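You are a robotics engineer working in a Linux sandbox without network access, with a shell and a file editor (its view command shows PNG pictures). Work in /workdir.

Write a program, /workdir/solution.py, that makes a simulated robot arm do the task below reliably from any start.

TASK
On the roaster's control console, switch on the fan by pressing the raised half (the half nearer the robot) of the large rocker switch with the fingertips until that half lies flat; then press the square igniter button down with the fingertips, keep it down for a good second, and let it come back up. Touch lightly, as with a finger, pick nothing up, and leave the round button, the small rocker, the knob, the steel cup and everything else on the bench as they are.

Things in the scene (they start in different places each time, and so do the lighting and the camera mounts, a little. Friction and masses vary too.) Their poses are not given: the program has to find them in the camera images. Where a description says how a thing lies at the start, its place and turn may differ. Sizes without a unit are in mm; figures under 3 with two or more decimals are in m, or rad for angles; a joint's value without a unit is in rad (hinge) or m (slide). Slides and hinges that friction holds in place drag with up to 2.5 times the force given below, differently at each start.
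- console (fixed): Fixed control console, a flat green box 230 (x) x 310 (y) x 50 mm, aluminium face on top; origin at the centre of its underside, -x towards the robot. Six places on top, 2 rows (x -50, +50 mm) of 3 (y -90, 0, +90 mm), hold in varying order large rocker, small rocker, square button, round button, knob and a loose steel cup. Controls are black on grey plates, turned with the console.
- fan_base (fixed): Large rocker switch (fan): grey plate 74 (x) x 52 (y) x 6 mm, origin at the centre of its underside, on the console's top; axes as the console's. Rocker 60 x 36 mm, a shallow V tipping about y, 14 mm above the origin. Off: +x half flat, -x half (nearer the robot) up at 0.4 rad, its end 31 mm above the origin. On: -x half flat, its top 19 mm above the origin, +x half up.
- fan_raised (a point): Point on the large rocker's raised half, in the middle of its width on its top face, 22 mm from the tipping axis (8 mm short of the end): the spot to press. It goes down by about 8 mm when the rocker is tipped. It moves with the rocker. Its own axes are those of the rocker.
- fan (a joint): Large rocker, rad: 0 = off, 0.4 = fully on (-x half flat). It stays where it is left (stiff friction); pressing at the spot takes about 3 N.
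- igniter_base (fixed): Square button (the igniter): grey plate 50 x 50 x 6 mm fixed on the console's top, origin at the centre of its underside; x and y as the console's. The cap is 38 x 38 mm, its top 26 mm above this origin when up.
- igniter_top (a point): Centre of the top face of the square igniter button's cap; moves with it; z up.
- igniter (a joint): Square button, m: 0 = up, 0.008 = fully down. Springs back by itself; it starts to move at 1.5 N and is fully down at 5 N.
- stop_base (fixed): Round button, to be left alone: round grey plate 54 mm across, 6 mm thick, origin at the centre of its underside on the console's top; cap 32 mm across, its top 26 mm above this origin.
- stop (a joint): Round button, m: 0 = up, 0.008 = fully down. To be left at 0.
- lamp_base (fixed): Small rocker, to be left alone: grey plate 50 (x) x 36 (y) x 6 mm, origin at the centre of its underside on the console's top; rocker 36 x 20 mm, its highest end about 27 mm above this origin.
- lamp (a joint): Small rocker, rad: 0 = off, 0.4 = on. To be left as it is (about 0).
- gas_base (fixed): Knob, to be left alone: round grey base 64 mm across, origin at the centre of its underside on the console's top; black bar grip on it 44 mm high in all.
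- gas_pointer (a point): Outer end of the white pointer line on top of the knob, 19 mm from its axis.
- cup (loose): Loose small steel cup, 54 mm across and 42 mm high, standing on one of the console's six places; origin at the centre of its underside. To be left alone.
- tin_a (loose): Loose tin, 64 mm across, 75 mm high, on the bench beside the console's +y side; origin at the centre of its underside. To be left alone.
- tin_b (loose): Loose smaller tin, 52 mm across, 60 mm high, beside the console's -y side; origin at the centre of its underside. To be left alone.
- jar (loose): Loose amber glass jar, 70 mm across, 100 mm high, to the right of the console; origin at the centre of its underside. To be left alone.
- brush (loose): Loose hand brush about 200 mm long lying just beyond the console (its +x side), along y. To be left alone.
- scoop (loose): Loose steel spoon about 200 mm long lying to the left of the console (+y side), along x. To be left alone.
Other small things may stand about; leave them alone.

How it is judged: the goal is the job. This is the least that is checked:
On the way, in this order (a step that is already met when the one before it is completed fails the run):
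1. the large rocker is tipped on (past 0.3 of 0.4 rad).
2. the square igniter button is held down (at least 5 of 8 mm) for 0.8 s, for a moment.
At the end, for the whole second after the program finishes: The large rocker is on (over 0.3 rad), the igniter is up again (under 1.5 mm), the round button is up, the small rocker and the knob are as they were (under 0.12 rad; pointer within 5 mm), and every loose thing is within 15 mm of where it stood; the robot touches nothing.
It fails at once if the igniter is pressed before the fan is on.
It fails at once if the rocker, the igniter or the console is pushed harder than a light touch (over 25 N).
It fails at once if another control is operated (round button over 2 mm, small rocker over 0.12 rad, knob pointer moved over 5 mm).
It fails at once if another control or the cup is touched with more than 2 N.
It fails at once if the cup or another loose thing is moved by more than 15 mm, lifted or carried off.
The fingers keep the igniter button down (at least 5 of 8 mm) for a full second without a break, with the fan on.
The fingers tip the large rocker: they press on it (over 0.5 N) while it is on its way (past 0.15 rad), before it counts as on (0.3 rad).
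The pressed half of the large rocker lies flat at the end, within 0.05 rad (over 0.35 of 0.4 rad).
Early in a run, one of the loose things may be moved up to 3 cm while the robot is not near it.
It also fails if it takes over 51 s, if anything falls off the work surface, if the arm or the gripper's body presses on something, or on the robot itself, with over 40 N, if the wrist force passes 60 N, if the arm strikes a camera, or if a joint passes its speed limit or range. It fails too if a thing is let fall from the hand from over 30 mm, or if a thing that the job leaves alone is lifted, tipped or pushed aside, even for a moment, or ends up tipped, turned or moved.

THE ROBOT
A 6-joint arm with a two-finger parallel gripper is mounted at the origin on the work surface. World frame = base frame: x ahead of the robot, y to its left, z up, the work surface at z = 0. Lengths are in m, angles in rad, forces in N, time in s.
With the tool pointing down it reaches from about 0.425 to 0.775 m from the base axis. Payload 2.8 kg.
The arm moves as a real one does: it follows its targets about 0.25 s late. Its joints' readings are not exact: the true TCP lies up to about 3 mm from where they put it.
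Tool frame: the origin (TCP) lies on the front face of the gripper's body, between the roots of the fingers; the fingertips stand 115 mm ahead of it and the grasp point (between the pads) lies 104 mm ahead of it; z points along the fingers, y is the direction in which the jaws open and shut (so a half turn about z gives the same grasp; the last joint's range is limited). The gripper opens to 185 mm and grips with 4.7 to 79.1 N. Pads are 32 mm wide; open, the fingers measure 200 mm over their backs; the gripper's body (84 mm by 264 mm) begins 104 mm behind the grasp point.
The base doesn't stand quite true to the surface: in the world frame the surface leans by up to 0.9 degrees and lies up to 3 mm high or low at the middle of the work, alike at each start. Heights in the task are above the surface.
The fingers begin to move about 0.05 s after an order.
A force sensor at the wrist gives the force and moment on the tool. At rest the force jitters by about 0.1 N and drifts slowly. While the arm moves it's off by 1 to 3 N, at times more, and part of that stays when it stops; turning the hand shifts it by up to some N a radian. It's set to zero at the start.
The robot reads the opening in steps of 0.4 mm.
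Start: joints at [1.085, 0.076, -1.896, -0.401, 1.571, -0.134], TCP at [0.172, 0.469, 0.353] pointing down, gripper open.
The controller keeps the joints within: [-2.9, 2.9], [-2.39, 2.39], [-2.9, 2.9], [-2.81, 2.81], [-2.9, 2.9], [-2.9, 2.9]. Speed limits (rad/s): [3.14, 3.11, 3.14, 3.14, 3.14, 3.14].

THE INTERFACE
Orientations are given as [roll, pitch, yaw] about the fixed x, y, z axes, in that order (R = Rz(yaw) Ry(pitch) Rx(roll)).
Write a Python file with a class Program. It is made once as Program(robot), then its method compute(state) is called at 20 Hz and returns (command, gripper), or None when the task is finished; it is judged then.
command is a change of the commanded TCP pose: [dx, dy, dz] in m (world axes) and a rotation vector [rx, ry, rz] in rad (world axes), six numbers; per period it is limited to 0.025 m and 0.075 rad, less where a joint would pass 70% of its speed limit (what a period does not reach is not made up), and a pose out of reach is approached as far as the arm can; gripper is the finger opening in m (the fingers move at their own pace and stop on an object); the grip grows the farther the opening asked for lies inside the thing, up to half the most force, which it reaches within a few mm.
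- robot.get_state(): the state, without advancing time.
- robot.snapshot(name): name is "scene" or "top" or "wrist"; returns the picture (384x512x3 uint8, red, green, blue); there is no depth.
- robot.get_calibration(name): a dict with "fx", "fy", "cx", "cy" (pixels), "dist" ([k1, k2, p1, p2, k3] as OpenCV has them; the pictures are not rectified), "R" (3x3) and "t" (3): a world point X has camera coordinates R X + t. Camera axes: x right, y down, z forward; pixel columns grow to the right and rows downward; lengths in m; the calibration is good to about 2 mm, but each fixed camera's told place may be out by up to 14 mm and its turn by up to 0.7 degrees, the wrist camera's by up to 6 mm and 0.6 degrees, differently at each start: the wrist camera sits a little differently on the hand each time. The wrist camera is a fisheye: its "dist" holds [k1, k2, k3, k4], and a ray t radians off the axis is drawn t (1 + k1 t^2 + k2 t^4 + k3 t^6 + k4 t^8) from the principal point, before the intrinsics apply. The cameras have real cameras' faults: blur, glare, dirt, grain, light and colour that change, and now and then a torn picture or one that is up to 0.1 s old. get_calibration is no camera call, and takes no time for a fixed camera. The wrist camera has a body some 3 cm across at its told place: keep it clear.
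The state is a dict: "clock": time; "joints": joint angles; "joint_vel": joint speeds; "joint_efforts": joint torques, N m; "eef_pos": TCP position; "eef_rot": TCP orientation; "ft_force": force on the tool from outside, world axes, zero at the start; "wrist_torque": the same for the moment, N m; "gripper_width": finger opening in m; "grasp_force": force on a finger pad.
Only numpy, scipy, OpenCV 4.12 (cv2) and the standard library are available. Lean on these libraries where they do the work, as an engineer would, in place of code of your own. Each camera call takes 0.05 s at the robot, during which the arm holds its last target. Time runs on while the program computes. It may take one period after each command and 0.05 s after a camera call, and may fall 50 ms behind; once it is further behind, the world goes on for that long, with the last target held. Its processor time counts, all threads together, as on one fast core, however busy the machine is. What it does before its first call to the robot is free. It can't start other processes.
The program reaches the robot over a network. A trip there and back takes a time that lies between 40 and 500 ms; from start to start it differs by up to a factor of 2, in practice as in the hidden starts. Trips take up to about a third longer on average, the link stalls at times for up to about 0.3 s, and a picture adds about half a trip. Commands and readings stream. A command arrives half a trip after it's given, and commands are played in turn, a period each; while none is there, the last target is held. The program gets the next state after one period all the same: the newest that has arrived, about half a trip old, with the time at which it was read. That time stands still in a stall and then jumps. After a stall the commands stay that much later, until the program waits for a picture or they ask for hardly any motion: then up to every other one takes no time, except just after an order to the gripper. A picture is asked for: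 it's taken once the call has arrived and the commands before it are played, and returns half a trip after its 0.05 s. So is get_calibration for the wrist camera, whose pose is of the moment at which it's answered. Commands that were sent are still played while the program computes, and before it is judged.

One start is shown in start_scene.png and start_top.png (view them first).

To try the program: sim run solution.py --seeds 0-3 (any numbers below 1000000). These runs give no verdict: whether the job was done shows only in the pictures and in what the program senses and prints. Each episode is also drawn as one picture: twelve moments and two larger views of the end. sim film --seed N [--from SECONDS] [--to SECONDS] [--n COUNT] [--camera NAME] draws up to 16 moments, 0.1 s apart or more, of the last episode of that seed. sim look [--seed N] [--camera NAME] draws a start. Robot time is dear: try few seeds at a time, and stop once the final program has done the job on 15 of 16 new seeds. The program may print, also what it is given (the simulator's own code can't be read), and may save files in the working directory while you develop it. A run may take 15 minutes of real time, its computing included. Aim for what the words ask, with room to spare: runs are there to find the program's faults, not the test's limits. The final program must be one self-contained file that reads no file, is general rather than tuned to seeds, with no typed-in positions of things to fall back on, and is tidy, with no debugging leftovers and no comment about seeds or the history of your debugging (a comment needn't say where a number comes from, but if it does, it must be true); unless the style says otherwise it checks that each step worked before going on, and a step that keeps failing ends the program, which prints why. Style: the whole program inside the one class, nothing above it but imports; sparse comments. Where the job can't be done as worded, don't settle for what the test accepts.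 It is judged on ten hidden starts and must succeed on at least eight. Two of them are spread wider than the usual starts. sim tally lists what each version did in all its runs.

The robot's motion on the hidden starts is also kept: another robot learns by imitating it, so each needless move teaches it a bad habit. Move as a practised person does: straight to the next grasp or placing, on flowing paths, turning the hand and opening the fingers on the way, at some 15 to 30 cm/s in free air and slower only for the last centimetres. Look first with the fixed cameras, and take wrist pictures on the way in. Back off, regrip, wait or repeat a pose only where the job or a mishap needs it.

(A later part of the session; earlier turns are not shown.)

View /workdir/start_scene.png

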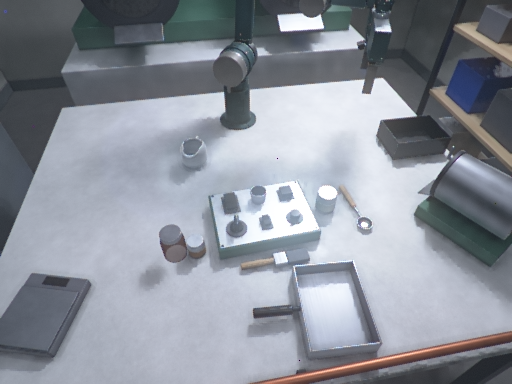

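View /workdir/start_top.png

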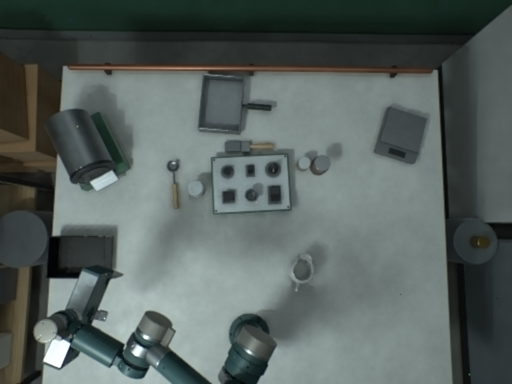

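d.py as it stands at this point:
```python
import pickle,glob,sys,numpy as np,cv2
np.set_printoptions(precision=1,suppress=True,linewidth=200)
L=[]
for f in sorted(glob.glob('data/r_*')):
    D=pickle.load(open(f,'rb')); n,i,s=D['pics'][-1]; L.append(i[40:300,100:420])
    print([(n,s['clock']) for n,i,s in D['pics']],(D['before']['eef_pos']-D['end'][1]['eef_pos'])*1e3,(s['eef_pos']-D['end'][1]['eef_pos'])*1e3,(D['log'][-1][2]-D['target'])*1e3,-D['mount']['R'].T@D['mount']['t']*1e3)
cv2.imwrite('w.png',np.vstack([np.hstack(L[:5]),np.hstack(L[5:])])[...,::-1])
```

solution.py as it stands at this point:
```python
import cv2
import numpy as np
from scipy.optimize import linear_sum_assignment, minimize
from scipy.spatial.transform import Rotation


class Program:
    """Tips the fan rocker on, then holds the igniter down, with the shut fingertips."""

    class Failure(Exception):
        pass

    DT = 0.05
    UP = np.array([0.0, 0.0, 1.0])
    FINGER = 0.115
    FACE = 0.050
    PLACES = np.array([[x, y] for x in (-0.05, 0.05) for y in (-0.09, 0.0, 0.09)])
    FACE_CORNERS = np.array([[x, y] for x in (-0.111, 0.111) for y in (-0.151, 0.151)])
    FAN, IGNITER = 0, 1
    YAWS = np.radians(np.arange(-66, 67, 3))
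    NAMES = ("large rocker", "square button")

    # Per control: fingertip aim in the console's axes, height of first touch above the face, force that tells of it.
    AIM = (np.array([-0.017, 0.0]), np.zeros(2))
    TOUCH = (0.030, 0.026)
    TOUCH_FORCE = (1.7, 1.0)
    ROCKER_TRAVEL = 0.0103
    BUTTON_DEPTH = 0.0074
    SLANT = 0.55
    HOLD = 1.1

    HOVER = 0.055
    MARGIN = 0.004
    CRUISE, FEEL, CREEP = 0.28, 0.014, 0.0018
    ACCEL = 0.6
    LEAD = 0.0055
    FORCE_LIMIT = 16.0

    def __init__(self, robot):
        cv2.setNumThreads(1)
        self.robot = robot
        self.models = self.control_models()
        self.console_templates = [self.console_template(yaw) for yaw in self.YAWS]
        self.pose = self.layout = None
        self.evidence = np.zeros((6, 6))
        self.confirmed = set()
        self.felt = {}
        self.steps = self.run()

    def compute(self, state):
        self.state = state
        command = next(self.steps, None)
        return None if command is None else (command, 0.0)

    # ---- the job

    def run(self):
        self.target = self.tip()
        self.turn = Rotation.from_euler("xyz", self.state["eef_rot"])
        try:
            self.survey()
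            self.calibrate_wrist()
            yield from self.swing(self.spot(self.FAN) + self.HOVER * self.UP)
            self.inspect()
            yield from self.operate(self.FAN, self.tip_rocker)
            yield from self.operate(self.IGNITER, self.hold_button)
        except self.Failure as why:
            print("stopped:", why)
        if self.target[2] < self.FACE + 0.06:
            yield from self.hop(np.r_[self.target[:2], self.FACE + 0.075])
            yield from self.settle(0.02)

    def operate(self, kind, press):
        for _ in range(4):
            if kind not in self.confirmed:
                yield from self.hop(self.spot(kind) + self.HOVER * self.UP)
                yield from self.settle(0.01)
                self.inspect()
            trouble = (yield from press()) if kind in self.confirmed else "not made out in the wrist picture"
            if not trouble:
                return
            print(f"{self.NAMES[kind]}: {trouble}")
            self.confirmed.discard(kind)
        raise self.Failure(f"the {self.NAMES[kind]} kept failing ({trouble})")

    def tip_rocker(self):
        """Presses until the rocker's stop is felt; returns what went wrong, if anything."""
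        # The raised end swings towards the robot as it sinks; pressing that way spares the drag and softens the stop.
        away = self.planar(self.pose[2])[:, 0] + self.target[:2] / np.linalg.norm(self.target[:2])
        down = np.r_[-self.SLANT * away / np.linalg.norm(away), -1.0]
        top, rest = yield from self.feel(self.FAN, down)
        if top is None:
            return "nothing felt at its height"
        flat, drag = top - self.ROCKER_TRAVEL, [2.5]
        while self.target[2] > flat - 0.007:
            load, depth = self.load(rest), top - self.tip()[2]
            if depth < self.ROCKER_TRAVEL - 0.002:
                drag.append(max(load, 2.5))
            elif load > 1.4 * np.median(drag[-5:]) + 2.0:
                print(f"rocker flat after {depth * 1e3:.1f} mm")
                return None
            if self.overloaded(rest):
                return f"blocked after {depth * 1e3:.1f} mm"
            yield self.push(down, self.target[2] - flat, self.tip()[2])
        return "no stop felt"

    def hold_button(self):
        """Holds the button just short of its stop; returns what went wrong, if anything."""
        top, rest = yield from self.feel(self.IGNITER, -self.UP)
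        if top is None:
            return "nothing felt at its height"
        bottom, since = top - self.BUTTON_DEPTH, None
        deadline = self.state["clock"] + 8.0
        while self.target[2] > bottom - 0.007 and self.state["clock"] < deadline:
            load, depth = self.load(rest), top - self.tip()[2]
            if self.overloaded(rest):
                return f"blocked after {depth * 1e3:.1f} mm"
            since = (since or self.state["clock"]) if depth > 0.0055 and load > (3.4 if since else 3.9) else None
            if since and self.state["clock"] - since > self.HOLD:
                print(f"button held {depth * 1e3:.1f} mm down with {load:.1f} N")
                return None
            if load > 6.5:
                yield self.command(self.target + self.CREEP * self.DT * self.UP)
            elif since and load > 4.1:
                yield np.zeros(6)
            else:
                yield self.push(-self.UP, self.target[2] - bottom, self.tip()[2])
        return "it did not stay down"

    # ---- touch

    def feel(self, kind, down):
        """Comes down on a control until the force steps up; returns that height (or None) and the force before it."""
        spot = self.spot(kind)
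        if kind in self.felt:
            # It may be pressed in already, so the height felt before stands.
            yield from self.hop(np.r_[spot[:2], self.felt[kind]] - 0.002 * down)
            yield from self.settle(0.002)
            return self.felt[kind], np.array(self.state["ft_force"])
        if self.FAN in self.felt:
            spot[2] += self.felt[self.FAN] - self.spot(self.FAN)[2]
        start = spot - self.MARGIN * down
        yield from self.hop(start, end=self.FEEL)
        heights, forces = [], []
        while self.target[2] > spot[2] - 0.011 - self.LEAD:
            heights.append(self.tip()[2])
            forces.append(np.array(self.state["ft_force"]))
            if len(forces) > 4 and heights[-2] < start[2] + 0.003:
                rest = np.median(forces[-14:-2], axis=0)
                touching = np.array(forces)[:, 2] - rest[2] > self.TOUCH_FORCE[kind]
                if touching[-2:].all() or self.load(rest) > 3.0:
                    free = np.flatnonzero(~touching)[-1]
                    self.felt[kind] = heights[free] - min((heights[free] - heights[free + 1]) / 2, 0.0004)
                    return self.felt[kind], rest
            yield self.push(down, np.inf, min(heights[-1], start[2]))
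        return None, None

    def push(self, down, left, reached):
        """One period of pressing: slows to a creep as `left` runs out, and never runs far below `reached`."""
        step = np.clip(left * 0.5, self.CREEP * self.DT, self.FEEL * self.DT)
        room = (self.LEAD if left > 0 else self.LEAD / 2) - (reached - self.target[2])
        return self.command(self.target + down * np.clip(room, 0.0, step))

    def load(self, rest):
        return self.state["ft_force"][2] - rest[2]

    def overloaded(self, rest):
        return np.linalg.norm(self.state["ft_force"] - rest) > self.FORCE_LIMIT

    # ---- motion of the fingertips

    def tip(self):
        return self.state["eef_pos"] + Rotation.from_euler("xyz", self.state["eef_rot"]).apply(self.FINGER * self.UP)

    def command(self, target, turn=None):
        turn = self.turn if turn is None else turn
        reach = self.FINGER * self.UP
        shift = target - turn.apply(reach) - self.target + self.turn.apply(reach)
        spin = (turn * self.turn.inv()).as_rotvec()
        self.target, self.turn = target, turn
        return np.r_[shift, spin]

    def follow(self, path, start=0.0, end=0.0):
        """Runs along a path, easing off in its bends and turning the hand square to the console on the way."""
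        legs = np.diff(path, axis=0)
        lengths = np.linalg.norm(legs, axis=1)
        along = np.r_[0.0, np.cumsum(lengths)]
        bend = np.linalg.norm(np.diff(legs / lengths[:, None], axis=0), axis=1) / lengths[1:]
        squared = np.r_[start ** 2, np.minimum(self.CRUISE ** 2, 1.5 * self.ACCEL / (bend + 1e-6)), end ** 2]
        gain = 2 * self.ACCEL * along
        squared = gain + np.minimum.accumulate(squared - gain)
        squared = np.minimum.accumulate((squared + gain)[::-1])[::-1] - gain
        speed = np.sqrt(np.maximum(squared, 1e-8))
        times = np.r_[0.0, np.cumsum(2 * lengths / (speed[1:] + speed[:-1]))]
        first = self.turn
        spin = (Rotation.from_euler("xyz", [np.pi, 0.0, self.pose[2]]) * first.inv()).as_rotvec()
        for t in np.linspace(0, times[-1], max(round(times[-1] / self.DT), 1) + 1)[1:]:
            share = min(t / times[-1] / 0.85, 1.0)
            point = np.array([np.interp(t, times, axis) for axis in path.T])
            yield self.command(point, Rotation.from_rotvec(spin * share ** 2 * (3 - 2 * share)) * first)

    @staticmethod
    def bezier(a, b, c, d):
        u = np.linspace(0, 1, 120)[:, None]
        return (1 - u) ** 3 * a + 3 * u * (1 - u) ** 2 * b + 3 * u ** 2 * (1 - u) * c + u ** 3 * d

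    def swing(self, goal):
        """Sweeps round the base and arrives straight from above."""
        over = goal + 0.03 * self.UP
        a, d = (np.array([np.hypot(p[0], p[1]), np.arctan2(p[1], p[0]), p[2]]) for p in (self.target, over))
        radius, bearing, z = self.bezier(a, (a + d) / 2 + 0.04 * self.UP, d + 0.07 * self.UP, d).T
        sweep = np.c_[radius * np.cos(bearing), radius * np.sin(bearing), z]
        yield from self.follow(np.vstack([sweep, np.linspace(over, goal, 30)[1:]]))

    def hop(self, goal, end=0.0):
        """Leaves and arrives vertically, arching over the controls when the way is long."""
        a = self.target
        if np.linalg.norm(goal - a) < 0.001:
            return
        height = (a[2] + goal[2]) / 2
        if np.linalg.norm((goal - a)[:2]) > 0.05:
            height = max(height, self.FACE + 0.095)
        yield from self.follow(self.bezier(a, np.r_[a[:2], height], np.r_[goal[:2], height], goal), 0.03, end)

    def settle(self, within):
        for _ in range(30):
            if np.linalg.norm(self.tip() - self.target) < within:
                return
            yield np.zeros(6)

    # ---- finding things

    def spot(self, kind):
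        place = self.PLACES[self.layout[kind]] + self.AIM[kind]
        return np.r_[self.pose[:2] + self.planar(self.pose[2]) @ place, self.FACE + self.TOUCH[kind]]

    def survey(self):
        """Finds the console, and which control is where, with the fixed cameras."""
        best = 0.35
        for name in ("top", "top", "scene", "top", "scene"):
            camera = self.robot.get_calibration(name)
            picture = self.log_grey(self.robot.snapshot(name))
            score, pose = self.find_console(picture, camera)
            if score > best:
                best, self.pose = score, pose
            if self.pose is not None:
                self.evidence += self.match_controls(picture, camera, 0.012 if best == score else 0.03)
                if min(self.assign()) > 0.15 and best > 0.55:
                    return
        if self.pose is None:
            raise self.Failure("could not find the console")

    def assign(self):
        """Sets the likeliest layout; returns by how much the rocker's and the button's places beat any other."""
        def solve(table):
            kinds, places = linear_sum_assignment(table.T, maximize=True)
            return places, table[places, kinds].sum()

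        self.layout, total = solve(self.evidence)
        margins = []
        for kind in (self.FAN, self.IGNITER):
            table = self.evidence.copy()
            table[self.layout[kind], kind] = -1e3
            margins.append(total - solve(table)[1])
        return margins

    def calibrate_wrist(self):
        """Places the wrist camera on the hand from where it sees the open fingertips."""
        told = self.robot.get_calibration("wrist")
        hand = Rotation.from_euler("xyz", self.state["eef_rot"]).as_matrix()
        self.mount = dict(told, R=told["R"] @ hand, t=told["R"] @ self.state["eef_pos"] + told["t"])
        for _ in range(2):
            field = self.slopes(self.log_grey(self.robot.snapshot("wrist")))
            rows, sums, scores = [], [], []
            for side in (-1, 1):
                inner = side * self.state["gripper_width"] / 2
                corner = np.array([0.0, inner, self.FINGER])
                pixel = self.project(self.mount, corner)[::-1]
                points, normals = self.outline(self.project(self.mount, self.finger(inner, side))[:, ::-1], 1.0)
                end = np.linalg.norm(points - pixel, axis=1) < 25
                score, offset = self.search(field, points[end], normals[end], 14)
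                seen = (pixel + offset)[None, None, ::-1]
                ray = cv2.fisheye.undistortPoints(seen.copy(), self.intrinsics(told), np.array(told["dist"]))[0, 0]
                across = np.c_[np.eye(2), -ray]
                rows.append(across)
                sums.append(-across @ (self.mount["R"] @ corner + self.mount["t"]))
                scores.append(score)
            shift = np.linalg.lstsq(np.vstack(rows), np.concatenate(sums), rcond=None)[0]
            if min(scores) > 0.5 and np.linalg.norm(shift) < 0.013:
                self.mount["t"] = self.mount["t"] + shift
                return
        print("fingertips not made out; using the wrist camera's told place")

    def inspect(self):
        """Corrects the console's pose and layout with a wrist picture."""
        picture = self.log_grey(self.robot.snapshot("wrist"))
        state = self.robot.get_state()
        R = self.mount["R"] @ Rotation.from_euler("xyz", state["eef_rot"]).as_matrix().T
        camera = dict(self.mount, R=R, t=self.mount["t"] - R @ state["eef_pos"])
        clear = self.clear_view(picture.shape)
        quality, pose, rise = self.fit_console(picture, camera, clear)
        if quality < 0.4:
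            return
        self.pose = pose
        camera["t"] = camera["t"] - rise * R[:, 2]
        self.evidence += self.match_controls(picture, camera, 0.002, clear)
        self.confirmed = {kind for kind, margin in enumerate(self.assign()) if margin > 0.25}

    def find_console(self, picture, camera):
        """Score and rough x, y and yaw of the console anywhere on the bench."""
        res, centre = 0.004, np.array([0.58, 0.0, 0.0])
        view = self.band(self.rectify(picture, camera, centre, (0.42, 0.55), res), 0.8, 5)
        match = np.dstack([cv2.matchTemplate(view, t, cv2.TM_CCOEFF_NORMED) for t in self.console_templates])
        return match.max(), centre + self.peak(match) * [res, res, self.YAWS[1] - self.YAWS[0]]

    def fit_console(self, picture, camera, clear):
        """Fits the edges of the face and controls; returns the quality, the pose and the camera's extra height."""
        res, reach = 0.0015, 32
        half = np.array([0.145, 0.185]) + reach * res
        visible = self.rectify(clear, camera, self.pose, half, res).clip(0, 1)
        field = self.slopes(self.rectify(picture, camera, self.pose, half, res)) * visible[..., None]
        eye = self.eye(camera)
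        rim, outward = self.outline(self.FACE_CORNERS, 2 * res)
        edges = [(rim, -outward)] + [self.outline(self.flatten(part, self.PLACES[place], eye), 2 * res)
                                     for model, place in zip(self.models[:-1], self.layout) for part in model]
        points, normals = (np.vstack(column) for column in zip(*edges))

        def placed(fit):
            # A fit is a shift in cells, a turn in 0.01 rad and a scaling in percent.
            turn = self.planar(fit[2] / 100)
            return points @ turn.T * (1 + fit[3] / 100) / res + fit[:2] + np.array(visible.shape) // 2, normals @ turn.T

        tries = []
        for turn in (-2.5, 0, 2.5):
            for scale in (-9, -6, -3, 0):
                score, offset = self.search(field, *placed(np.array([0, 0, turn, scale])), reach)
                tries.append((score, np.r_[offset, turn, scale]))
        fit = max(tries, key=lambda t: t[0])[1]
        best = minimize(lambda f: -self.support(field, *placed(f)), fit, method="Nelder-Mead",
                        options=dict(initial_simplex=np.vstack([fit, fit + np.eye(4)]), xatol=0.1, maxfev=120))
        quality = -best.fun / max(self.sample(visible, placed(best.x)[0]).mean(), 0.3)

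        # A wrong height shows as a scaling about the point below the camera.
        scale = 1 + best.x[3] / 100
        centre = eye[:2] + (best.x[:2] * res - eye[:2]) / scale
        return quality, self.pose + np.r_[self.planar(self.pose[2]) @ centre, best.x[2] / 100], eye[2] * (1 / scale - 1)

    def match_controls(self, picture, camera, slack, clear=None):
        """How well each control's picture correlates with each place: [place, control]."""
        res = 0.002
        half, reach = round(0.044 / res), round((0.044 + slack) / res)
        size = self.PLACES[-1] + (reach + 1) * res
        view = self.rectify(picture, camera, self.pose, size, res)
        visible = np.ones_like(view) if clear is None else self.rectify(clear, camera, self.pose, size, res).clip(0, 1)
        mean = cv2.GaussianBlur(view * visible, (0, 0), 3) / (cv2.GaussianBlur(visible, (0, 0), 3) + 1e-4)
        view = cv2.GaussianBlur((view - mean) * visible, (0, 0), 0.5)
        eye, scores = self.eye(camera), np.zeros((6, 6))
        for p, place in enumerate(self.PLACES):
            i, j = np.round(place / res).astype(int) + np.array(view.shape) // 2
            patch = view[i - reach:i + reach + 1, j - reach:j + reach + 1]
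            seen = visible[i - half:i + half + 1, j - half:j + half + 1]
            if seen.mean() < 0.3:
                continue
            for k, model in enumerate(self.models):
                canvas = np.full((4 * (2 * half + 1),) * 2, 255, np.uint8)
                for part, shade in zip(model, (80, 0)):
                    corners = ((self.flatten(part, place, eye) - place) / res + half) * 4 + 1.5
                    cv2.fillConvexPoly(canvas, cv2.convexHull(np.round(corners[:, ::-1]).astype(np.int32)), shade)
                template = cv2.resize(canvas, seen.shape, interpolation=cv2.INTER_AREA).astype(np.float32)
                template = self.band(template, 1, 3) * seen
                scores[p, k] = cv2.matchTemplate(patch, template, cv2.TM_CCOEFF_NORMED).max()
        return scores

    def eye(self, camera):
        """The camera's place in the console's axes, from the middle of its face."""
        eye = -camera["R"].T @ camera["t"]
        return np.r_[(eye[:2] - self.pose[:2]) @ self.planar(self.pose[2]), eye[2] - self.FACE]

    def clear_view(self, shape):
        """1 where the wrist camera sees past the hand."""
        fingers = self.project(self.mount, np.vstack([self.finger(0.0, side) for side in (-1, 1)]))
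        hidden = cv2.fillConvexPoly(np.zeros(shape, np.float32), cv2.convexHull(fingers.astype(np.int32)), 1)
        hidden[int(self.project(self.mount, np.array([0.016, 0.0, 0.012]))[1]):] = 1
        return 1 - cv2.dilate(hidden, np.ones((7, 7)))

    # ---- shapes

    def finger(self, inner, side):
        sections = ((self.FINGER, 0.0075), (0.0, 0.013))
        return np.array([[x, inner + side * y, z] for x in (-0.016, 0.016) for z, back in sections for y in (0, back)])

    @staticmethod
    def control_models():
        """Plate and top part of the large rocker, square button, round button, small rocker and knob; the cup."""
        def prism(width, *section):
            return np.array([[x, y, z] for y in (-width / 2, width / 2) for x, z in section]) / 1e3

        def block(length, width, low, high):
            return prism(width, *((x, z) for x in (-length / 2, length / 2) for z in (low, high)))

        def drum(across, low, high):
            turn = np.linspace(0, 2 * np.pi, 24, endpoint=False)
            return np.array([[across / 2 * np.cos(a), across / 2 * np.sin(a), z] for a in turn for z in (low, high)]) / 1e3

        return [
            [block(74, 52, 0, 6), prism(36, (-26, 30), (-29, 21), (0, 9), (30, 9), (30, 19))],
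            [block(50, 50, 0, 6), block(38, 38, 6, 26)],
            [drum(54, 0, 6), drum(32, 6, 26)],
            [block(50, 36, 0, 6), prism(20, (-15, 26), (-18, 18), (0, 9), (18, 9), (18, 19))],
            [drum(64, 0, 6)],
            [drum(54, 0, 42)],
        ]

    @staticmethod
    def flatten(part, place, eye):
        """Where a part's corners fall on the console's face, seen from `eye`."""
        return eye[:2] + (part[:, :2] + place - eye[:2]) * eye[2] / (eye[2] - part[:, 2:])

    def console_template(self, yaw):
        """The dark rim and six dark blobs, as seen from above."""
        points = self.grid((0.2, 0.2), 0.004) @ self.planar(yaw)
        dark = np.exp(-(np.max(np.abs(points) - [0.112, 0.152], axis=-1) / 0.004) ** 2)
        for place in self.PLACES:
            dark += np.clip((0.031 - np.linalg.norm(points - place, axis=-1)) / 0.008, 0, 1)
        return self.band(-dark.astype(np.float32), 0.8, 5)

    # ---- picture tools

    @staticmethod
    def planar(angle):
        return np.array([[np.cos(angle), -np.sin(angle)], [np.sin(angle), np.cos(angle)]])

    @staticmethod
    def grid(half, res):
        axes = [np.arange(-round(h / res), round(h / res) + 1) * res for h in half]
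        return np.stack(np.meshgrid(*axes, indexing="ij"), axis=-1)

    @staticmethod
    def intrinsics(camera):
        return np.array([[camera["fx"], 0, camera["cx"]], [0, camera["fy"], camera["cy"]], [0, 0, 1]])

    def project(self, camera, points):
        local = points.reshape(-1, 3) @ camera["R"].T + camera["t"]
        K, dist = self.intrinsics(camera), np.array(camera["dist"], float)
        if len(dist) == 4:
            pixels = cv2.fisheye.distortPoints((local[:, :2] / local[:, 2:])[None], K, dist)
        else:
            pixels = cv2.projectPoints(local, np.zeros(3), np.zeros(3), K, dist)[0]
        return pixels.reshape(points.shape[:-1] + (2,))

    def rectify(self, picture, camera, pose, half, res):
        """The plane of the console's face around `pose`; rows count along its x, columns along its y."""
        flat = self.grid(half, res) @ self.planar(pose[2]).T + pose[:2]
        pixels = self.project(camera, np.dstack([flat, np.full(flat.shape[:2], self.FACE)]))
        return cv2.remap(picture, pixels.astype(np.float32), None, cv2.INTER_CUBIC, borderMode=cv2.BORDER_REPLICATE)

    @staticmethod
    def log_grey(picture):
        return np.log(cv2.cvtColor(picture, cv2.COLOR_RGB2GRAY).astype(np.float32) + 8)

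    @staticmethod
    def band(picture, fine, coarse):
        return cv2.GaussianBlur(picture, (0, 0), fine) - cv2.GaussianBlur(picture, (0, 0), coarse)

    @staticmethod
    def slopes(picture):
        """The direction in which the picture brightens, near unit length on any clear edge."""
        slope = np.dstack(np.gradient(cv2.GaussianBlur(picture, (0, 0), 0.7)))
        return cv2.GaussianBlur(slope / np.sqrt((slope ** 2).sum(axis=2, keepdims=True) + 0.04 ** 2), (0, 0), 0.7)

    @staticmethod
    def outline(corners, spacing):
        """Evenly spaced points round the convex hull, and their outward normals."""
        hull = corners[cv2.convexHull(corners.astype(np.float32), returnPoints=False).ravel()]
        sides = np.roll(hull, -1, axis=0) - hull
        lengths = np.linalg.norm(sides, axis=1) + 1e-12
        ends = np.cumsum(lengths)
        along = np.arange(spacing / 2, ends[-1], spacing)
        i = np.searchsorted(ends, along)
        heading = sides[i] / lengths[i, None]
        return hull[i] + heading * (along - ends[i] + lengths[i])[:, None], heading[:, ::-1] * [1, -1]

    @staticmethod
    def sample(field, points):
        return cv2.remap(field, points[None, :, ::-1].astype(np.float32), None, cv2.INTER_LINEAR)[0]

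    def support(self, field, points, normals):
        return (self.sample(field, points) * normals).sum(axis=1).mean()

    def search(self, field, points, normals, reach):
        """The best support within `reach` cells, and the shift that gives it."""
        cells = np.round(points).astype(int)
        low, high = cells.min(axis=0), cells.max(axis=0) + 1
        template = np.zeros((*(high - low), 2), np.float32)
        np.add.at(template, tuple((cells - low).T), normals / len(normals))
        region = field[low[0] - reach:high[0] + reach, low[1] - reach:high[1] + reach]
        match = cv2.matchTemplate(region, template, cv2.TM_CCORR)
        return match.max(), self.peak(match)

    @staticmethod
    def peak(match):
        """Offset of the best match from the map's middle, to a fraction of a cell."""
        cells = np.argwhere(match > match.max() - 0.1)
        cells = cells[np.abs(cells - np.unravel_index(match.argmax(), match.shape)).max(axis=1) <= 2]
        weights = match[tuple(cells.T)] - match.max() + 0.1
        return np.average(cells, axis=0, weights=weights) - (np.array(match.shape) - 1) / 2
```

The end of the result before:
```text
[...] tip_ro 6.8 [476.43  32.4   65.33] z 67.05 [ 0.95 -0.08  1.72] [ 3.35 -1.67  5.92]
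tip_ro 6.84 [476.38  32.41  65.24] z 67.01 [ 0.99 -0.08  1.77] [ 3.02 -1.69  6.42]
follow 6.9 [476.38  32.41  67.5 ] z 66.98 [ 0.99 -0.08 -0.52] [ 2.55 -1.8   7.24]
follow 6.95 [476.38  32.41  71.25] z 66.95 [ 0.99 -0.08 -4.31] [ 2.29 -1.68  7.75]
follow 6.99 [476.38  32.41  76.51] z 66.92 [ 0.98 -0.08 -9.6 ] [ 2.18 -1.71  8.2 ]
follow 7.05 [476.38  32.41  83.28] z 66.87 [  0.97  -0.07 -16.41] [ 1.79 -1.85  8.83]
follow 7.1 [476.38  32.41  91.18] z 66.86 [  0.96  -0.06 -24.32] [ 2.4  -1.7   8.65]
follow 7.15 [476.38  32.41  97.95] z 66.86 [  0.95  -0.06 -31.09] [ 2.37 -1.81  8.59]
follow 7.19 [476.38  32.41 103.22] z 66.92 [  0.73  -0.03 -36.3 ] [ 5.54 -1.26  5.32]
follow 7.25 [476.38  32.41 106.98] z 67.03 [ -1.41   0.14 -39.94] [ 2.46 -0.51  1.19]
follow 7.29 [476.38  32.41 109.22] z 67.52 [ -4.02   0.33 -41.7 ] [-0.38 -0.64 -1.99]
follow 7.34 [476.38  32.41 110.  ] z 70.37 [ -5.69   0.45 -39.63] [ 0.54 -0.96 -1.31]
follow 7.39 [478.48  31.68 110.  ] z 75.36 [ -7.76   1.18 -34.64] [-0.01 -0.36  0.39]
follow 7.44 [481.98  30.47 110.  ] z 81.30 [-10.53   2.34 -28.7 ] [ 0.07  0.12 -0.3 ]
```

```bash
cd /workdir; sed -i 's/for scale in (-9, -6, -3, 0):/for scale in range(-14, 0, 3):/' solution.py; cat solution.py wrap.txt > dev.py; mkdir -p hov; mv data/r_* hov; sim run dev.py --seeds 20-25 | grep -v drawn
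cat > g.py <<'E'
import pickle,glob,sys,numpy as np,cv2
np.set_printoptions(precision=1,suppress=True,linewidth=200)
fs=sorted(glob.glob('data/r_*'))[-int(sys.argv[1]):]
C=np.full((220*len(fs),1500,3),255,'u1')
for n,f in enumerate(fs):
    D=pickle.load(open(f,'rb')); L=D['log']; t=np.array([l[3]['clock'] for l in L]); P=np.array([l[2] for l in L]); F=np.array([l[3]['ft_force'] for l in L])
    v=np.linalg.norm(np.gradient(P,axis=0),axis=1)/.05; y0=220*n+200
    for y,c in((P[:,2]*1000-50,(255,0,0)),(v*500,(0,150,0)),(F[:,2]*10,(0,0,255)),(np.linalg.norm(F,axis=1)*10,(200,0,200))):
        cv2.polylines(C,[np.c_[t*100,y0-y].astype('i4')],False,c,1,cv2.LINE_AA)
    for k in range(15): cv2.line(C,(k*100,y0),(k*100,y0+8),(0,0,0))
    top=D['felt'][1]; i0=[i for i,l in enumerate(L) if l[0]=='hold_button'][0]; d=(top-P[i0:,2])>.005
    print(f,'hold>5mm %.2f s'%np.ptp(t[i0:][d]),'maxdepth',round((top-P[i0:,2].min())*1e3,1),'peak ign',np.linalg.norm(F[i0:],axis=1).max().round(1),'peak',np.linalg.norm(F,axis=1).max().round(1),'min r',np.hypot(*P[:,:2].T).min().round(3))
cv2.imwrite('w.png',C)
E
python3 g.py 6
```

View /workdir/w.png

```text
seed 20: ran (12.78 s, 0.18 s of it while the program computed)
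  peaks (forces smoothed over 0.04 s; joint_speed as a share of its limit): {'wrist_N': 7.56, 'joint_speed': 0.17}
  printed:
    quality 0.75 rise 20.8
    inspect [ 0.5425 -0.0523 -0.1611] [ 0.5391 -0.0402 -0.1507] [4 3 0 2 1 5] {0, 1} [1.02 0.91]
    rocker flat after 10.4 mm
    button held 6.7 mm down with 4.7 N
    {0: (array([ 0.572, -0.045]), np.float64(-1.2)), 1: (array([ 0.575, -0.137]), np.float64(0.3))}
    data/r_1799214384563.pkl
seed 21: ran (12.31 s, 0.18 s of it while the program computed)
  peaks (forces smoothed over 0.04 s; joint_speed as a share of its limit): {'wrist_N': 8.41, 'joint_speed': 0.2}
  printed:
    quality 0.71 rise 22.6
    inspect [ 0.5522  0.1305 -0.0352] [ 0.5394  0.1162 -0.0224] [2 4 1 5 0 3] {0, 1} [1.02 0.91]
    rocker flat after 10.3 mm
    button held 7.4 mm down with 4.7 N
    {0: (array([0.474, 0.208]), np.float64(-4.9)), 1: (array([0.589, 0.115]), np.float64(-2.1))}
    data/r_1799214384155.pkl
seed 22: ran (13.31 s, 0.2 s of it while the program computed)
  peaks (forces smoothed over 0.04 s; joint_speed as a share of its limit): {'wrist_N': 10.78, 'joint_speed': 0.17}
  printed:
    quality 0.77 rise 20.8
    inspect [ 0.571  -0.0734  0.0986] [ 0.5745 -0.0714  0.1286] [5 2 0 3 4 1] {0, 1} [0.69 0.42]
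    rocker flat after 9.8 mm
    button held 7.0 mm down with 4.4 N
    {0: (array([0.596, 0.022]), np.float64(-2.6)), 1: (array([0.513, 0.011]), np.float64(-1.6))}
    data/r_1799214384808.pkl
seed 23: ran (13.2 s, 0.2 s of it while the program computed)
  peaks (forces smoothed over 0.04 s; joint_speed as a share of its limit): {'wrist_N': 9.77, 'joint_speed': 0.28}
  printed:
    quality 0.72 rise 24.9
    inspect [ 0.5742  0.1039 -0.1289] [ 0.5727  0.1153 -0.1082] [0 4 2 1 5 3] {0, 1} [1.03 1.09]
    rocker flat after 10.5 mm
    button held 7.3 mm down with 4.5 N
    {0: (array([0.496, 0.033]), np.float64(-2.6)), 1: (array([0.622, 0.11 ]), np.float64(-1.8))}
    data/r_1799214384730.pkl
seed 24: ran (13.47 s, 0.17 s of it while the program computed)
  peaks (forces smoothed over 0.04 s; joint_speed as a share of its limit): {'wrist_N': 10.27, 'joint_speed': 0.18}
  printed:
    quality 0.47 rise 23.6
    inspect [ 0.4733 -0.0712  0.0263] [ 0.4835 -0.0877  0.0262] [3 0 4 5 2 1] {0, 1} [0.93 0.7 ]
    rocker flat after 10.9 mm
    button held 7.1 mm down with 4.4 N
    {0: (array([ 0.519, -0.177]), np.float64(0.5)), 1: (array([ 0.436, -0.179]), np.float64(0.5))}
    data/r_1799214395483.pkl
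seed 25: ran (14.8 s, 0.17 s of it while the program computed)
  peaks (forces smoothed over 0.04 s; joint_speed as a share of its limit): {'wrist_N': 14.44, 'joint_speed': 0.17}
  printed:
    quality 0.68 rise 20.7
    inspect [ 0.5142 -0.1968  0.1668] [ 0.5259 -0.1931  0.1704] [0 4 1 3 5 2] {0, 1} [0.91 0.81]
    rocker flat after 10.7 mm
    button held 7.2 mm down with 4.5 N
    {0: (array([ 0.475, -0.293]), np.float64(1.4)), 1: (array([ 0.575, -0.185]), np.float64(1.1))}
    data/r_1799214397153.pkl
6 run
data/r_1799214384155.pkl hold>5mm 1.85 s maxdepth 7.5 peak ign 7.3 peak 8.6 min r 0.5
data/r_1799214384563.pkl hold>5mm 1.59 s maxdepth 6.8 peak ign 6.8 peak 7.9 min r 0.5
data/r_1799214384730.pkl hold>5mm 1.75 s maxdepth 7.5 peak ign 6.0 peak 9.8 min r 0.489
data/r_1799214384808.pkl hold>5mm 1.54 s maxdepth 7.0 peak ign 6.6 peak 11.0 min r 0.5
data/r_1799214395483.pkl hold>5mm 1.64 s maxdepth 7.1 peak ign 5.8 peak 10.3 min r 0.467
data/r_1799214397153.pkl hold>5mm 1.70 s maxdepth 7.2 peak ign 6.7 peak 14.8 min r 0.5
```

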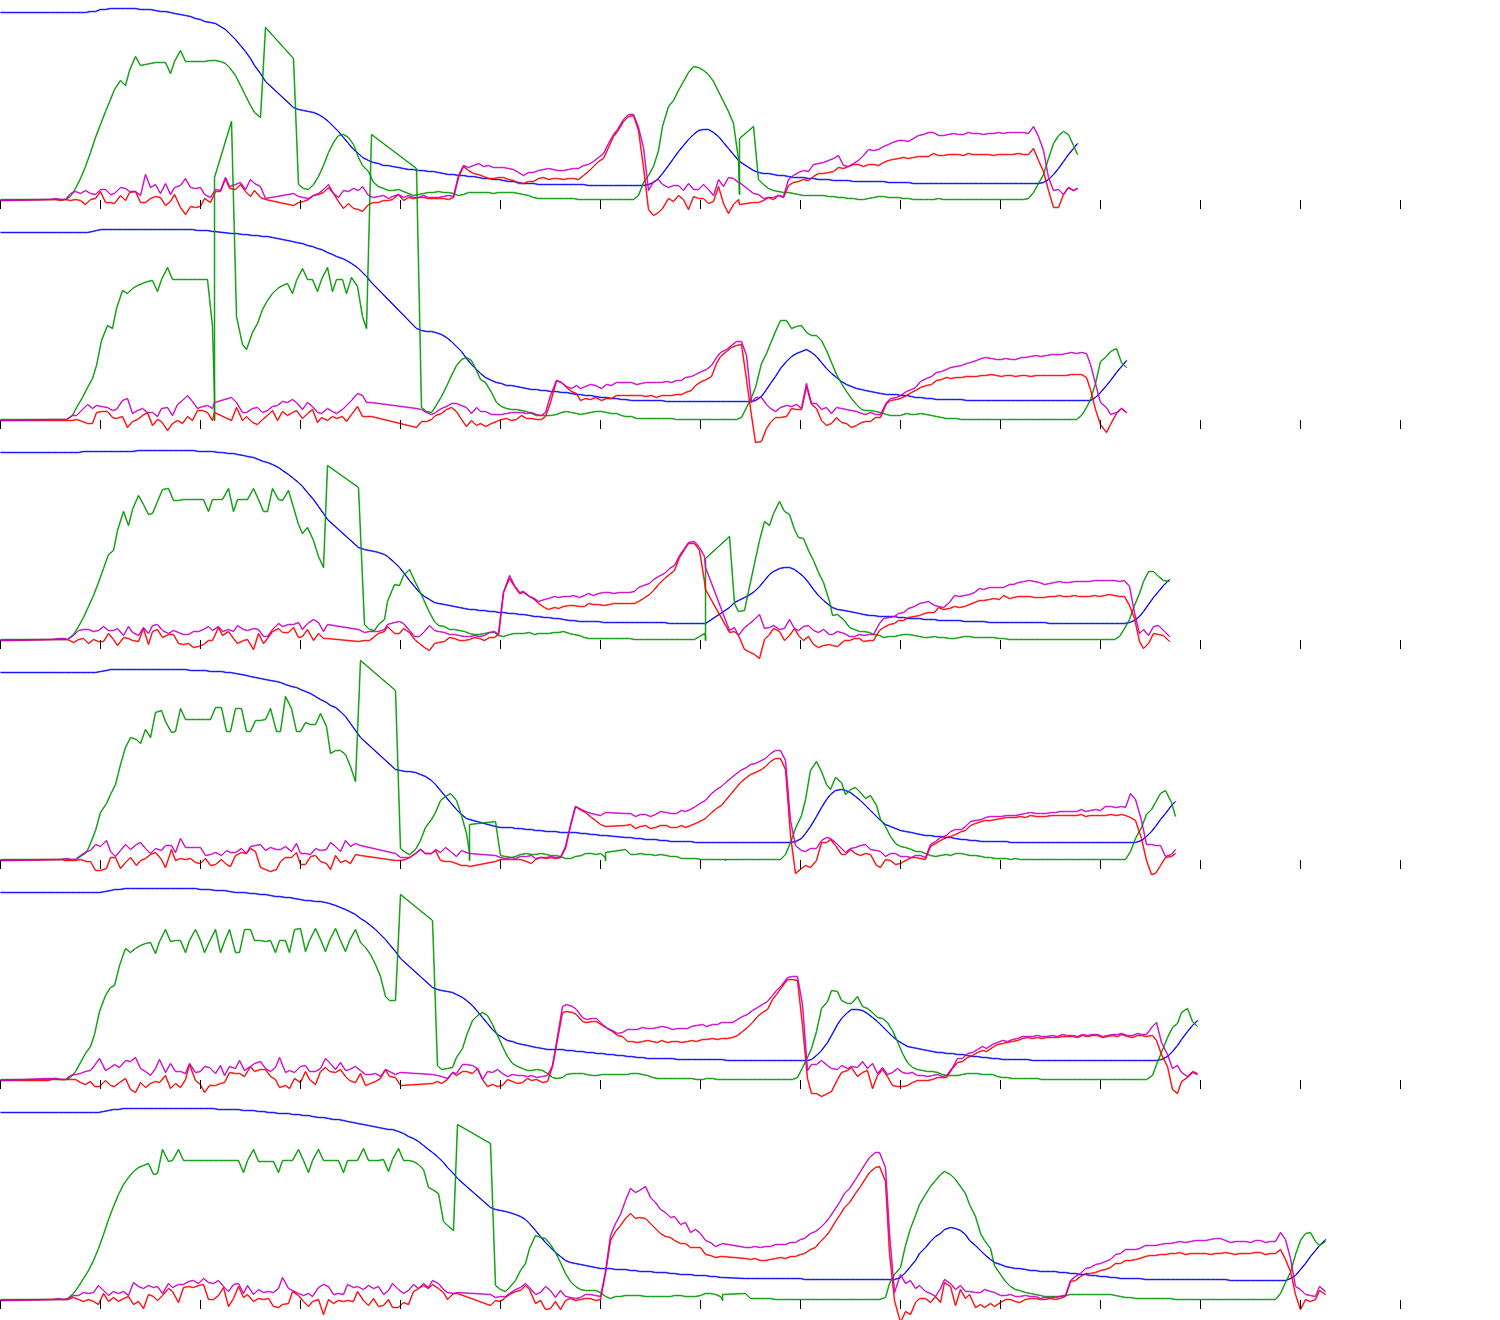

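```bash
cd /workdir; cat > d.py <<'E'
import pickle,glob,sys,numpy as np,cv2
L=[]
for f in sorted(glob.glob('data/r_*'))[-6:]:
    D=pickle.load(open(f,'rb')); n,i,s=D['pics'][-1]; L.append(cv2.resize(i[40:300,100:420],None,fx=1.6,fy=1.6,interpolation=cv2.INTER_CUBIC))
cv2.imwrite('w.png',np.vstack([np.hstack(L[:3]),np.hstack(L[3:])])[...,::-1])
E
python3 d.py; sim film --seed 24 --from 5 --to 11 --n 6 --camera wrist
(cat solution.py; cat <<'E'
Base=Program
class Program(Base):
    def run(s):
        s.target=s.tip(); s.turn=Rotation.from_euler("xyz", s.state["eef_rot"]); s.pose=np.array([0,0,.7])
        yield from s.swing(np.array([.42,0,.14]))
        for p in ([.38,0,.14],[.34,0,.14],[.34,0,.066],[.31,0,.066],[.34,0,.17],[.78,0,.17],[.81,0,.17]):
            yield from s.follow(np.linspace(s.target,p,50))
            for i in range(12): yield np.zeros(6)
            print(p,((s.tip()-p)*1e3).round(1),s.state['joints'].round(2),s.state['ft_force'].round(1))
E
) > reach.py; sim run reach.py --seeds 5-5
```

View /workdir/w.png

```text
picture: /workdir/pics/part_0_24.png
seed 5: ran (13.81 s)
  peaks (forces smoothed over 0.04 s; joint_speed as a share of its limit): {'wrist_N': 1.2, 'joint_speed': 0.48}
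  printed:
    [0.38, 0, 0.14] [0.9 0.3 0.8] [-0.18 -0.06 -2.47 -0.84  1.57 -0.88] [ 0.2 -0.2 -0.3]
    [0.34, 0, 0.14] [0.8 0.3 0.8] [-0.2  -0.19 -2.57 -0.81  1.57 -0.9 ] [ 0.2 -0.  -0.2]
    [0.34, 0, 0.066] [0.5 0.3 1.7] [-0.2   0.2  -2.77 -1.4   1.57 -0.9 ] [ 0.2 -0.1 -0.1]
    [0.31, 0, 0.066] [0.7 0.3 0.7] [-0.22  0.17 -2.87 -1.47  1.57 -0.92] [ 0.4 -0.2 -0.1]
    [0.34, 0, 0.17] [-0.4 -0.  -0.5] [-0.2  -0.29 -2.49 -0.63  1.57 -0.9 ] [ 0.6 -0.2  0. ]
    [0.78, 0, 0.17] [0.1 0.4 1.3] [-0.09  0.92 -0.78 -0.13  1.57 -0.79] [ 0.2 -0.1 -0.1]
    [0.81, 0, 0.17] [0.  0.4 1.1] [-0.08  1.06 -0.48  0.03  1.57 -0.78] [ 0.3 -0.1  0.1]
seed 5 drawn, picture: /workdir/pics/film_37_5.png
1 run
```

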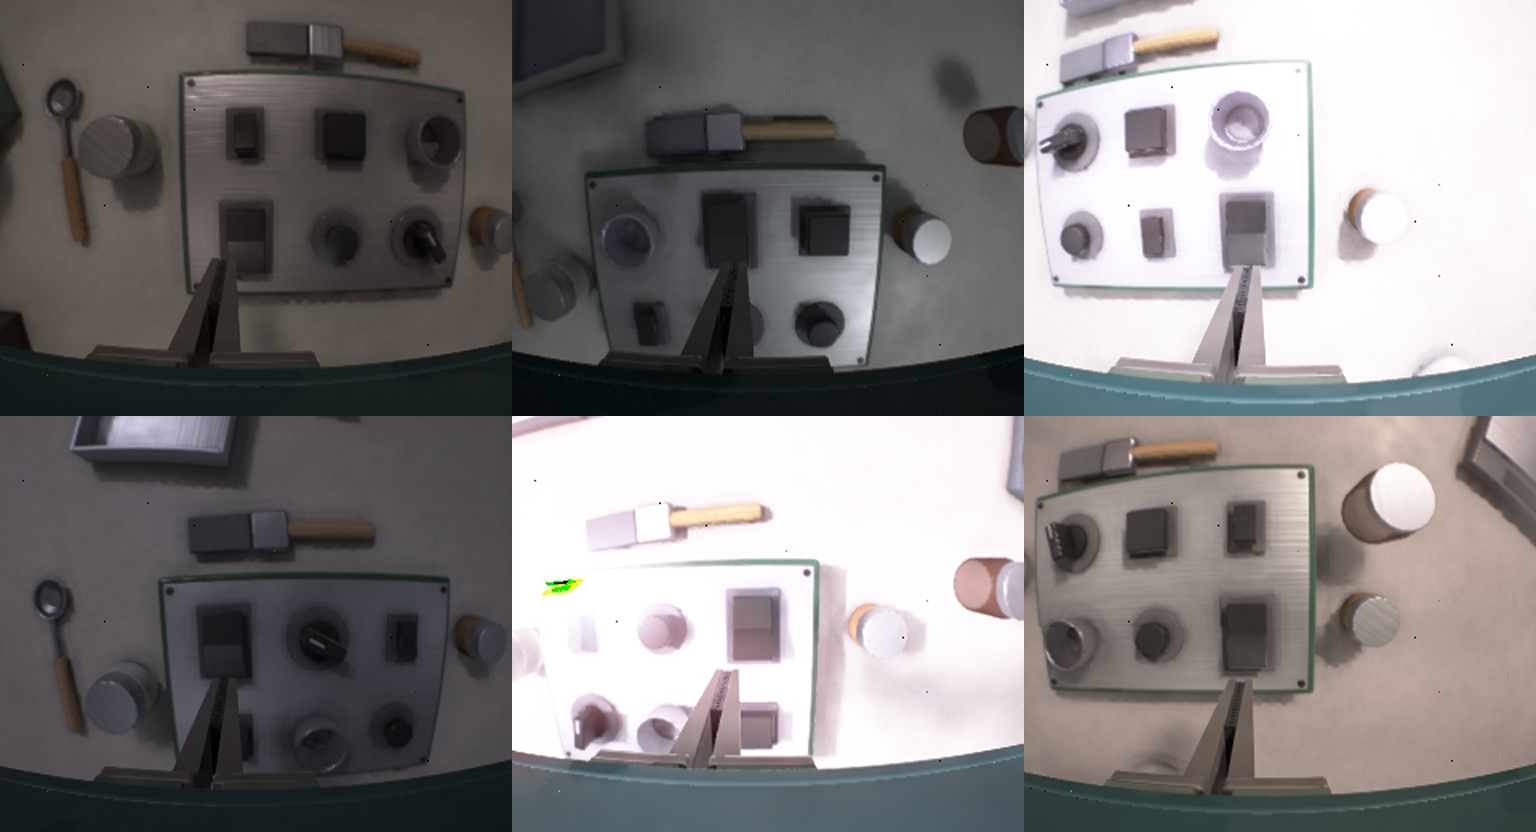

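View /workdir/pics/part_0_24.png

```bash
cd /workdir; cat > s.py <<'E'
import pickle,glob,numpy as np,cv2,time
from solution import Program
from scipy.spatial.transform import Rotation
np.set_printoptions(precision=2,suppress=True,linewidth=220)
rng=np.random.default_rng(0)
class R:
    def __init__(s,d): s.d=d
    def snapshot(s,n): return s.d[n]
    def get_calibration(s,n): return s.d[n+'_cal']
    def get_state(s): return s.d['state']
for f in sorted(glob.glob('data/r_*.pkl')+glob.glob('hov/r_*.pkl')):
    D=pickle.load(open(f,'rb')); d={'top':D['pics'][0][1],'top_cal':D['cal']['top'],'wrist':D['pics'][1][1],'wrist_cal':D['cal']['wrist']}
    p=Program(R(d)); p.state=D['log'][0][3]; p.survey(); p.calibrate_wrist()
    _,im,state=D['pics'][2]
    Rm = p.mount["R"] @ Rotation.from_euler("xyz", state["eef_rot"]).as_matrix().T
    cam = dict(p.mount, R=Rm, t=p.mount["t"] - Rm @ state["eef_pos"]); cl=p.clear_view(im.shape[:2]); L=p.log_grey(im)
    q,pose,rise=p.fit_console(L,cam,cl); err=[];bad=[];gl=[]
    for k in range(4):
        p.pose=pose+rng.uniform(-1,1,3)*[.03,.03,.05]; a,b,_=p.fit_console(L,cam,cl); err.append(np.abs((b-pose)*[1e3,1e3,200]).max())
    for o in([.1,0,0],[0,.09,0],[0,-.09,0],[-.1,0,0],[0,0,.3],[.07,.06,0]):
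        p.pose=pose+o; bad.append(p.fit_console(L,cam,cl)[0])
    for g,o in((.35,170),(.2,210)):
        p.pose=pose+[.01,-.01,.02]; a,b,_=p.fit_console(p.log_grey((im*g+o).clip(0,255).astype('u1')),cam,cl); gl+=[a,np.abs((b-pose)*[1e3,1e3,200]).max()]
    print('%.2f'%q,np.array(err),np.array(bad),np.array(gl))
E
python3 s.py
```

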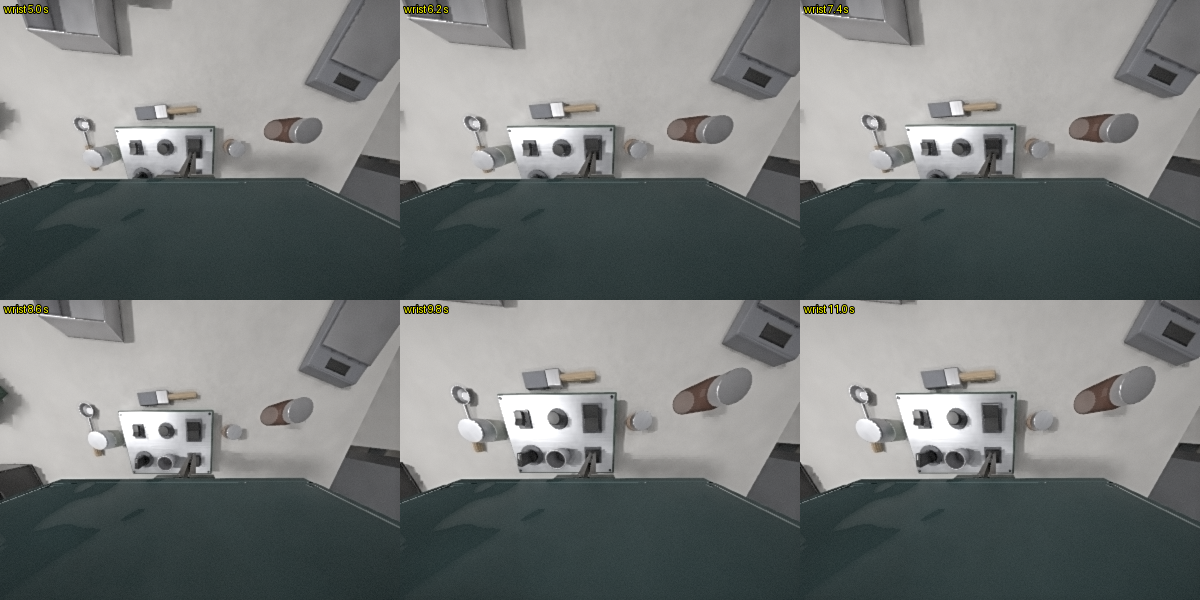

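```text
0.71 [0.04 0.19 0.55 0.18] [0.33 0.3  0.38 0.26 0.35 0.26] [0.24 0.36 0.13 0.36]
0.75 [0.41 0.71 0.21 0.56] [0.3  0.32 0.38 0.56 0.5  0.22] [0.38 0.52 0.23 0.55]
0.72 [0.26 0.61 0.33 0.33] [0.3  0.35 0.39 0.19 0.29 0.27] [0.44 0.11 0.26 0.22]
0.77 [0.25 0.3  0.26 0.6 ] [0.29 0.26 0.35 0.41 0.21 0.3 ] [0.23 0.6  0.12 0.47]
0.47 [0.34 0.45 0.65 0.74] [0.17 0.15 0.22 0.36 0.26 0.1 ] [0.26 1.16 0.15 1.18]
0.68 [0.29 0.3  0.64 0.66] [0.33 0.4  0.39 0.22 0.67 0.27] [0.34 0.33 0.2  0.48]
0.72 [0.63 0.29 0.2  0.54] [0.25 0.38 0.35 0.23 0.72 0.39] [0.4  0.35 0.24 0.39]
0.79 [0.13 0.27 0.37 0.3 ] [0.31 0.33 0.31 0.39 0.39 0.25] [0.33 0.67 0.19 0.82]
0.71 [0.64 0.34 0.52 0.2 ] [0.26 0.39 0.35 0.27 0.17 0.39] [0.3  0.43 0.17 0.57]
0.63 [0.3  0.3  0.19 0.34] [0.24 0.38 0.33 0.3  0.13 0.21] [0.35 0.39 0.22 0.26]
0.74 [0.22 0.22 0.26 0.31] [0.26 0.36 0.39 0.34 0.65 0.26] [0.4  0.5  0.24 0.53]
0.72 [0.29 0.25 0.37 0.29] [0.22 0.31 0.37 0.43 0.69 0.23] [0.31 0.21 0.18 0.34]
0.74 [0.09 0.16 0.27 0.26] [0.21 0.31 0.39 0.54 0.28 0.22] [0.39 0.41 0.24 0.51]
0.68 [0.41 0.34 0.42 0.12] [0.26 0.39 0.33 0.51 0.24 0.38] [0.39 0.47 0.25 0.62]
0.70 [0.54 0.73 0.58 0.6 ] [0.24 0.32 0.36 0.46 0.44 0.43] [0.45 0.45 0.28 0.51]
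0.72 [0.18 0.35 0.58 0.32] [0.28 0.29 0.33 0.46 0.71 0.2 ] [0.49 0.26 0.32 0.35]
0.69 [0.19 0.13 0.24 0.05] [0.25 0.26 0.33 0.31 0.68 0.26] [0.43 0.24 0.26 0.32]
```

```bash
cd /workdir; python3 - <<'E'
s=open('solution.py').read()
s=s.replace('''        return cv2.GaussianBlur(slope / np.sqrt((slope ** 2).sum(axis=2, keepdims=True) + 0.04 ** 2), (0, 0), 0.7)
''','''        power = (slope ** 2).sum(axis=2)
        size = np.sqrt(power + 0.5 * cv2.blur(power, (31, 31)) + 0.003 ** 2)
        return cv2.GaussianBlur(slope / size[..., None], (0, 0), 0.7)
''').replace('near unit length on any clear edge','near unit length on edges that stand out locally')
s=s.replace('''        away = self.planar(self.pose[2])[:, 0] + self.target[:2] / np.linalg.norm(self.target[:2])''','''        away = 2 * self.planar(self.pose[2])[:, 0] + self.target[:2] / np.linalg.norm(self.target[:2])''')
s=s.replace('SLANT = 0.55','SLANT = 0.7').replace('MARGIN = 0.004','MARGIN = 0.005').replace('TOUCH = (0.030,','TOUCH = (0.0295,').replace('[-0.017, 0.0]','[-0.016, 0.0]')
s=s.replace('load > 1.4 * np.median(drag[-5:]) + 2.0','load > 1.3 * np.median(drag[-5:]) + 2.0')
open('solution.py','w').write(s)
E
python3 s.py; python3 - <<'E'
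import pickle,glob,numpy as np,sys
sys.path.insert(0,'/workdir')
from solution import Program
class R:
    def __init__(s,d): s.d=d
    def snapshot(s,n): return s.d[n]
    def get_calibration(s,n): return s.d[n+'_cal']
for f in sorted(glob.glob('/workdir/data/r_*.pkl')+glob.glob('/workdir/hov/r_*.pkl')):
    D=pickle.load(open(f,'rb')); p=Program(R({'wrist':D['pics'][1][1],'wrist_cal':D['cal']['wrist']})); p.state=D['log'][0][3]
    sc=[]; o=p.search; p.search=lambda *a:(sc.append(o(*a)) or sc[-1]); p.calibrate_wrist(); print((-p.mount['R'].T@p.mount['t']*1e3).round(1),[round(float(x[0]),2) for x in sc])
E
```

```text
0.68 [0.23 0.16 0.87 0.13] [0.31 0.3  0.38 0.27 0.34 0.25] [0.66 0.17 0.59 0.05]
0.71 [0.33 0.8  0.53 0.49] [0.3  0.32 0.37 0.51 0.24 0.24] [0.71 0.15 0.68 0.19]
0.71 [0.15 0.42 0.12 0.19] [0.31 0.34 0.39 0.19 0.28 0.28] [0.71 0.18 0.66 0.27]
0.73 [0.08 0.14 0.16 0.58] [0.31 0.26 0.36 0.42 0.18 0.32] [0.7  0.23 0.63 0.3 ]
0.55 [0.45 0.33 0.84 1.05] [0.18 0.22 0.25 0.35 0.44 0.12] [0.46 0.31 0.4  0.94]
0.66 [0.11 0.22 0.59 0.36] [0.33 0.39 0.38 0.24 0.64 0.28] [0.65 0.12 0.62 0.13]
0.70 [0.49 0.44 0.27 0.49] [0.25 0.38 0.34 0.25 0.51 0.38] [0.69 0.23 0.67 0.17]
0.75 [0.25 0.21 0.33 0.33] [0.29 0.3  0.3  0.36 0.41 0.23] [0.73 0.28 0.68 0.18]
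0.68 [0.64 0.32 0.55 0.11] [0.26 0.37 0.36 0.3  0.17 0.38] [0.67 0.24 0.64 0.24]
0.63 [0.15 0.2  0.12 0.2 ] [0.27 0.38 0.35 0.3  0.16 0.23] [0.62 0.21 0.58 0.37]
0.72 [0.36 0.19 0.18 0.27] [0.28 0.35 0.41 0.35 0.18 0.23] [0.71 0.09 0.69 0.12]
0.71 [0.16 0.35 0.26 0.21] [0.22 0.32 0.37 0.43 0.7  0.24] [0.69 0.08 0.66 0.14]
0.74 [0.06 0.29 0.24 0.24] [0.21 0.31 0.39 0.54 0.27 0.23] [0.73 0.22 0.71 0.25]
0.66 [0.29 0.38 0.49 0.26] [0.27 0.37 0.32 0.49 0.23 0.37] [0.66 0.28 0.65 0.26]
0.67 [0.45 0.61 0.5  0.48] [0.27 0.32 0.34 0.41 0.67 0.41] [0.67 0.33 0.64 0.26]
0.68 [0.08 0.43 0.61 0.34] [0.29 0.27 0.32 0.44 0.19 0.19] [0.68 0.13 0.65 0.07]
0.72 [0.16 0.25 0.31 0.1 ] [0.25 0.26 0.34 0.32 0.71 0.28] [0.67 0.07 0.62 0.22]
[ 79.   12.9 -91.1] [0.87, 0.9]
[ 81.2  13.9 -90. ] [0.88, 0.89]
[ 82.9  12.9 -87.3] [0.88, 0.89]
[ 83.2  12.7 -94.6] [0.87, 0.87]
[ 76.2  18.8 -93.9] [0.82, 0.84]
[ 83.7  18.1 -91.7] [0.89, 0.9]
[ 80.   13.9 -96.4] [0.88, 0.9]
[ 76.5  12.4 -94.7] [0.87, 0.89]
[ 80.9  14.1 -90. ] [0.88, 0.88]
[ 85.9  12.5 -93.5] [0.88, 0.89]
[ 81.5  12.3 -88. ] [0.91, 0.9]
[ 81.8  15.  -91.1] [0.89, 0.9]
[ 80.7  11.2 -91.2] [0.91, 0.91]
[ 82.7  15.5 -91.1] [0.89, 0.9]
[ 86.2  11.1 -94. ] [0.86, 0.89]
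[ 84.9  18.1 -95.1] [0.86, 0.88]
[ 84.7  12.6 -90.2] [0.87, 0.88]
```

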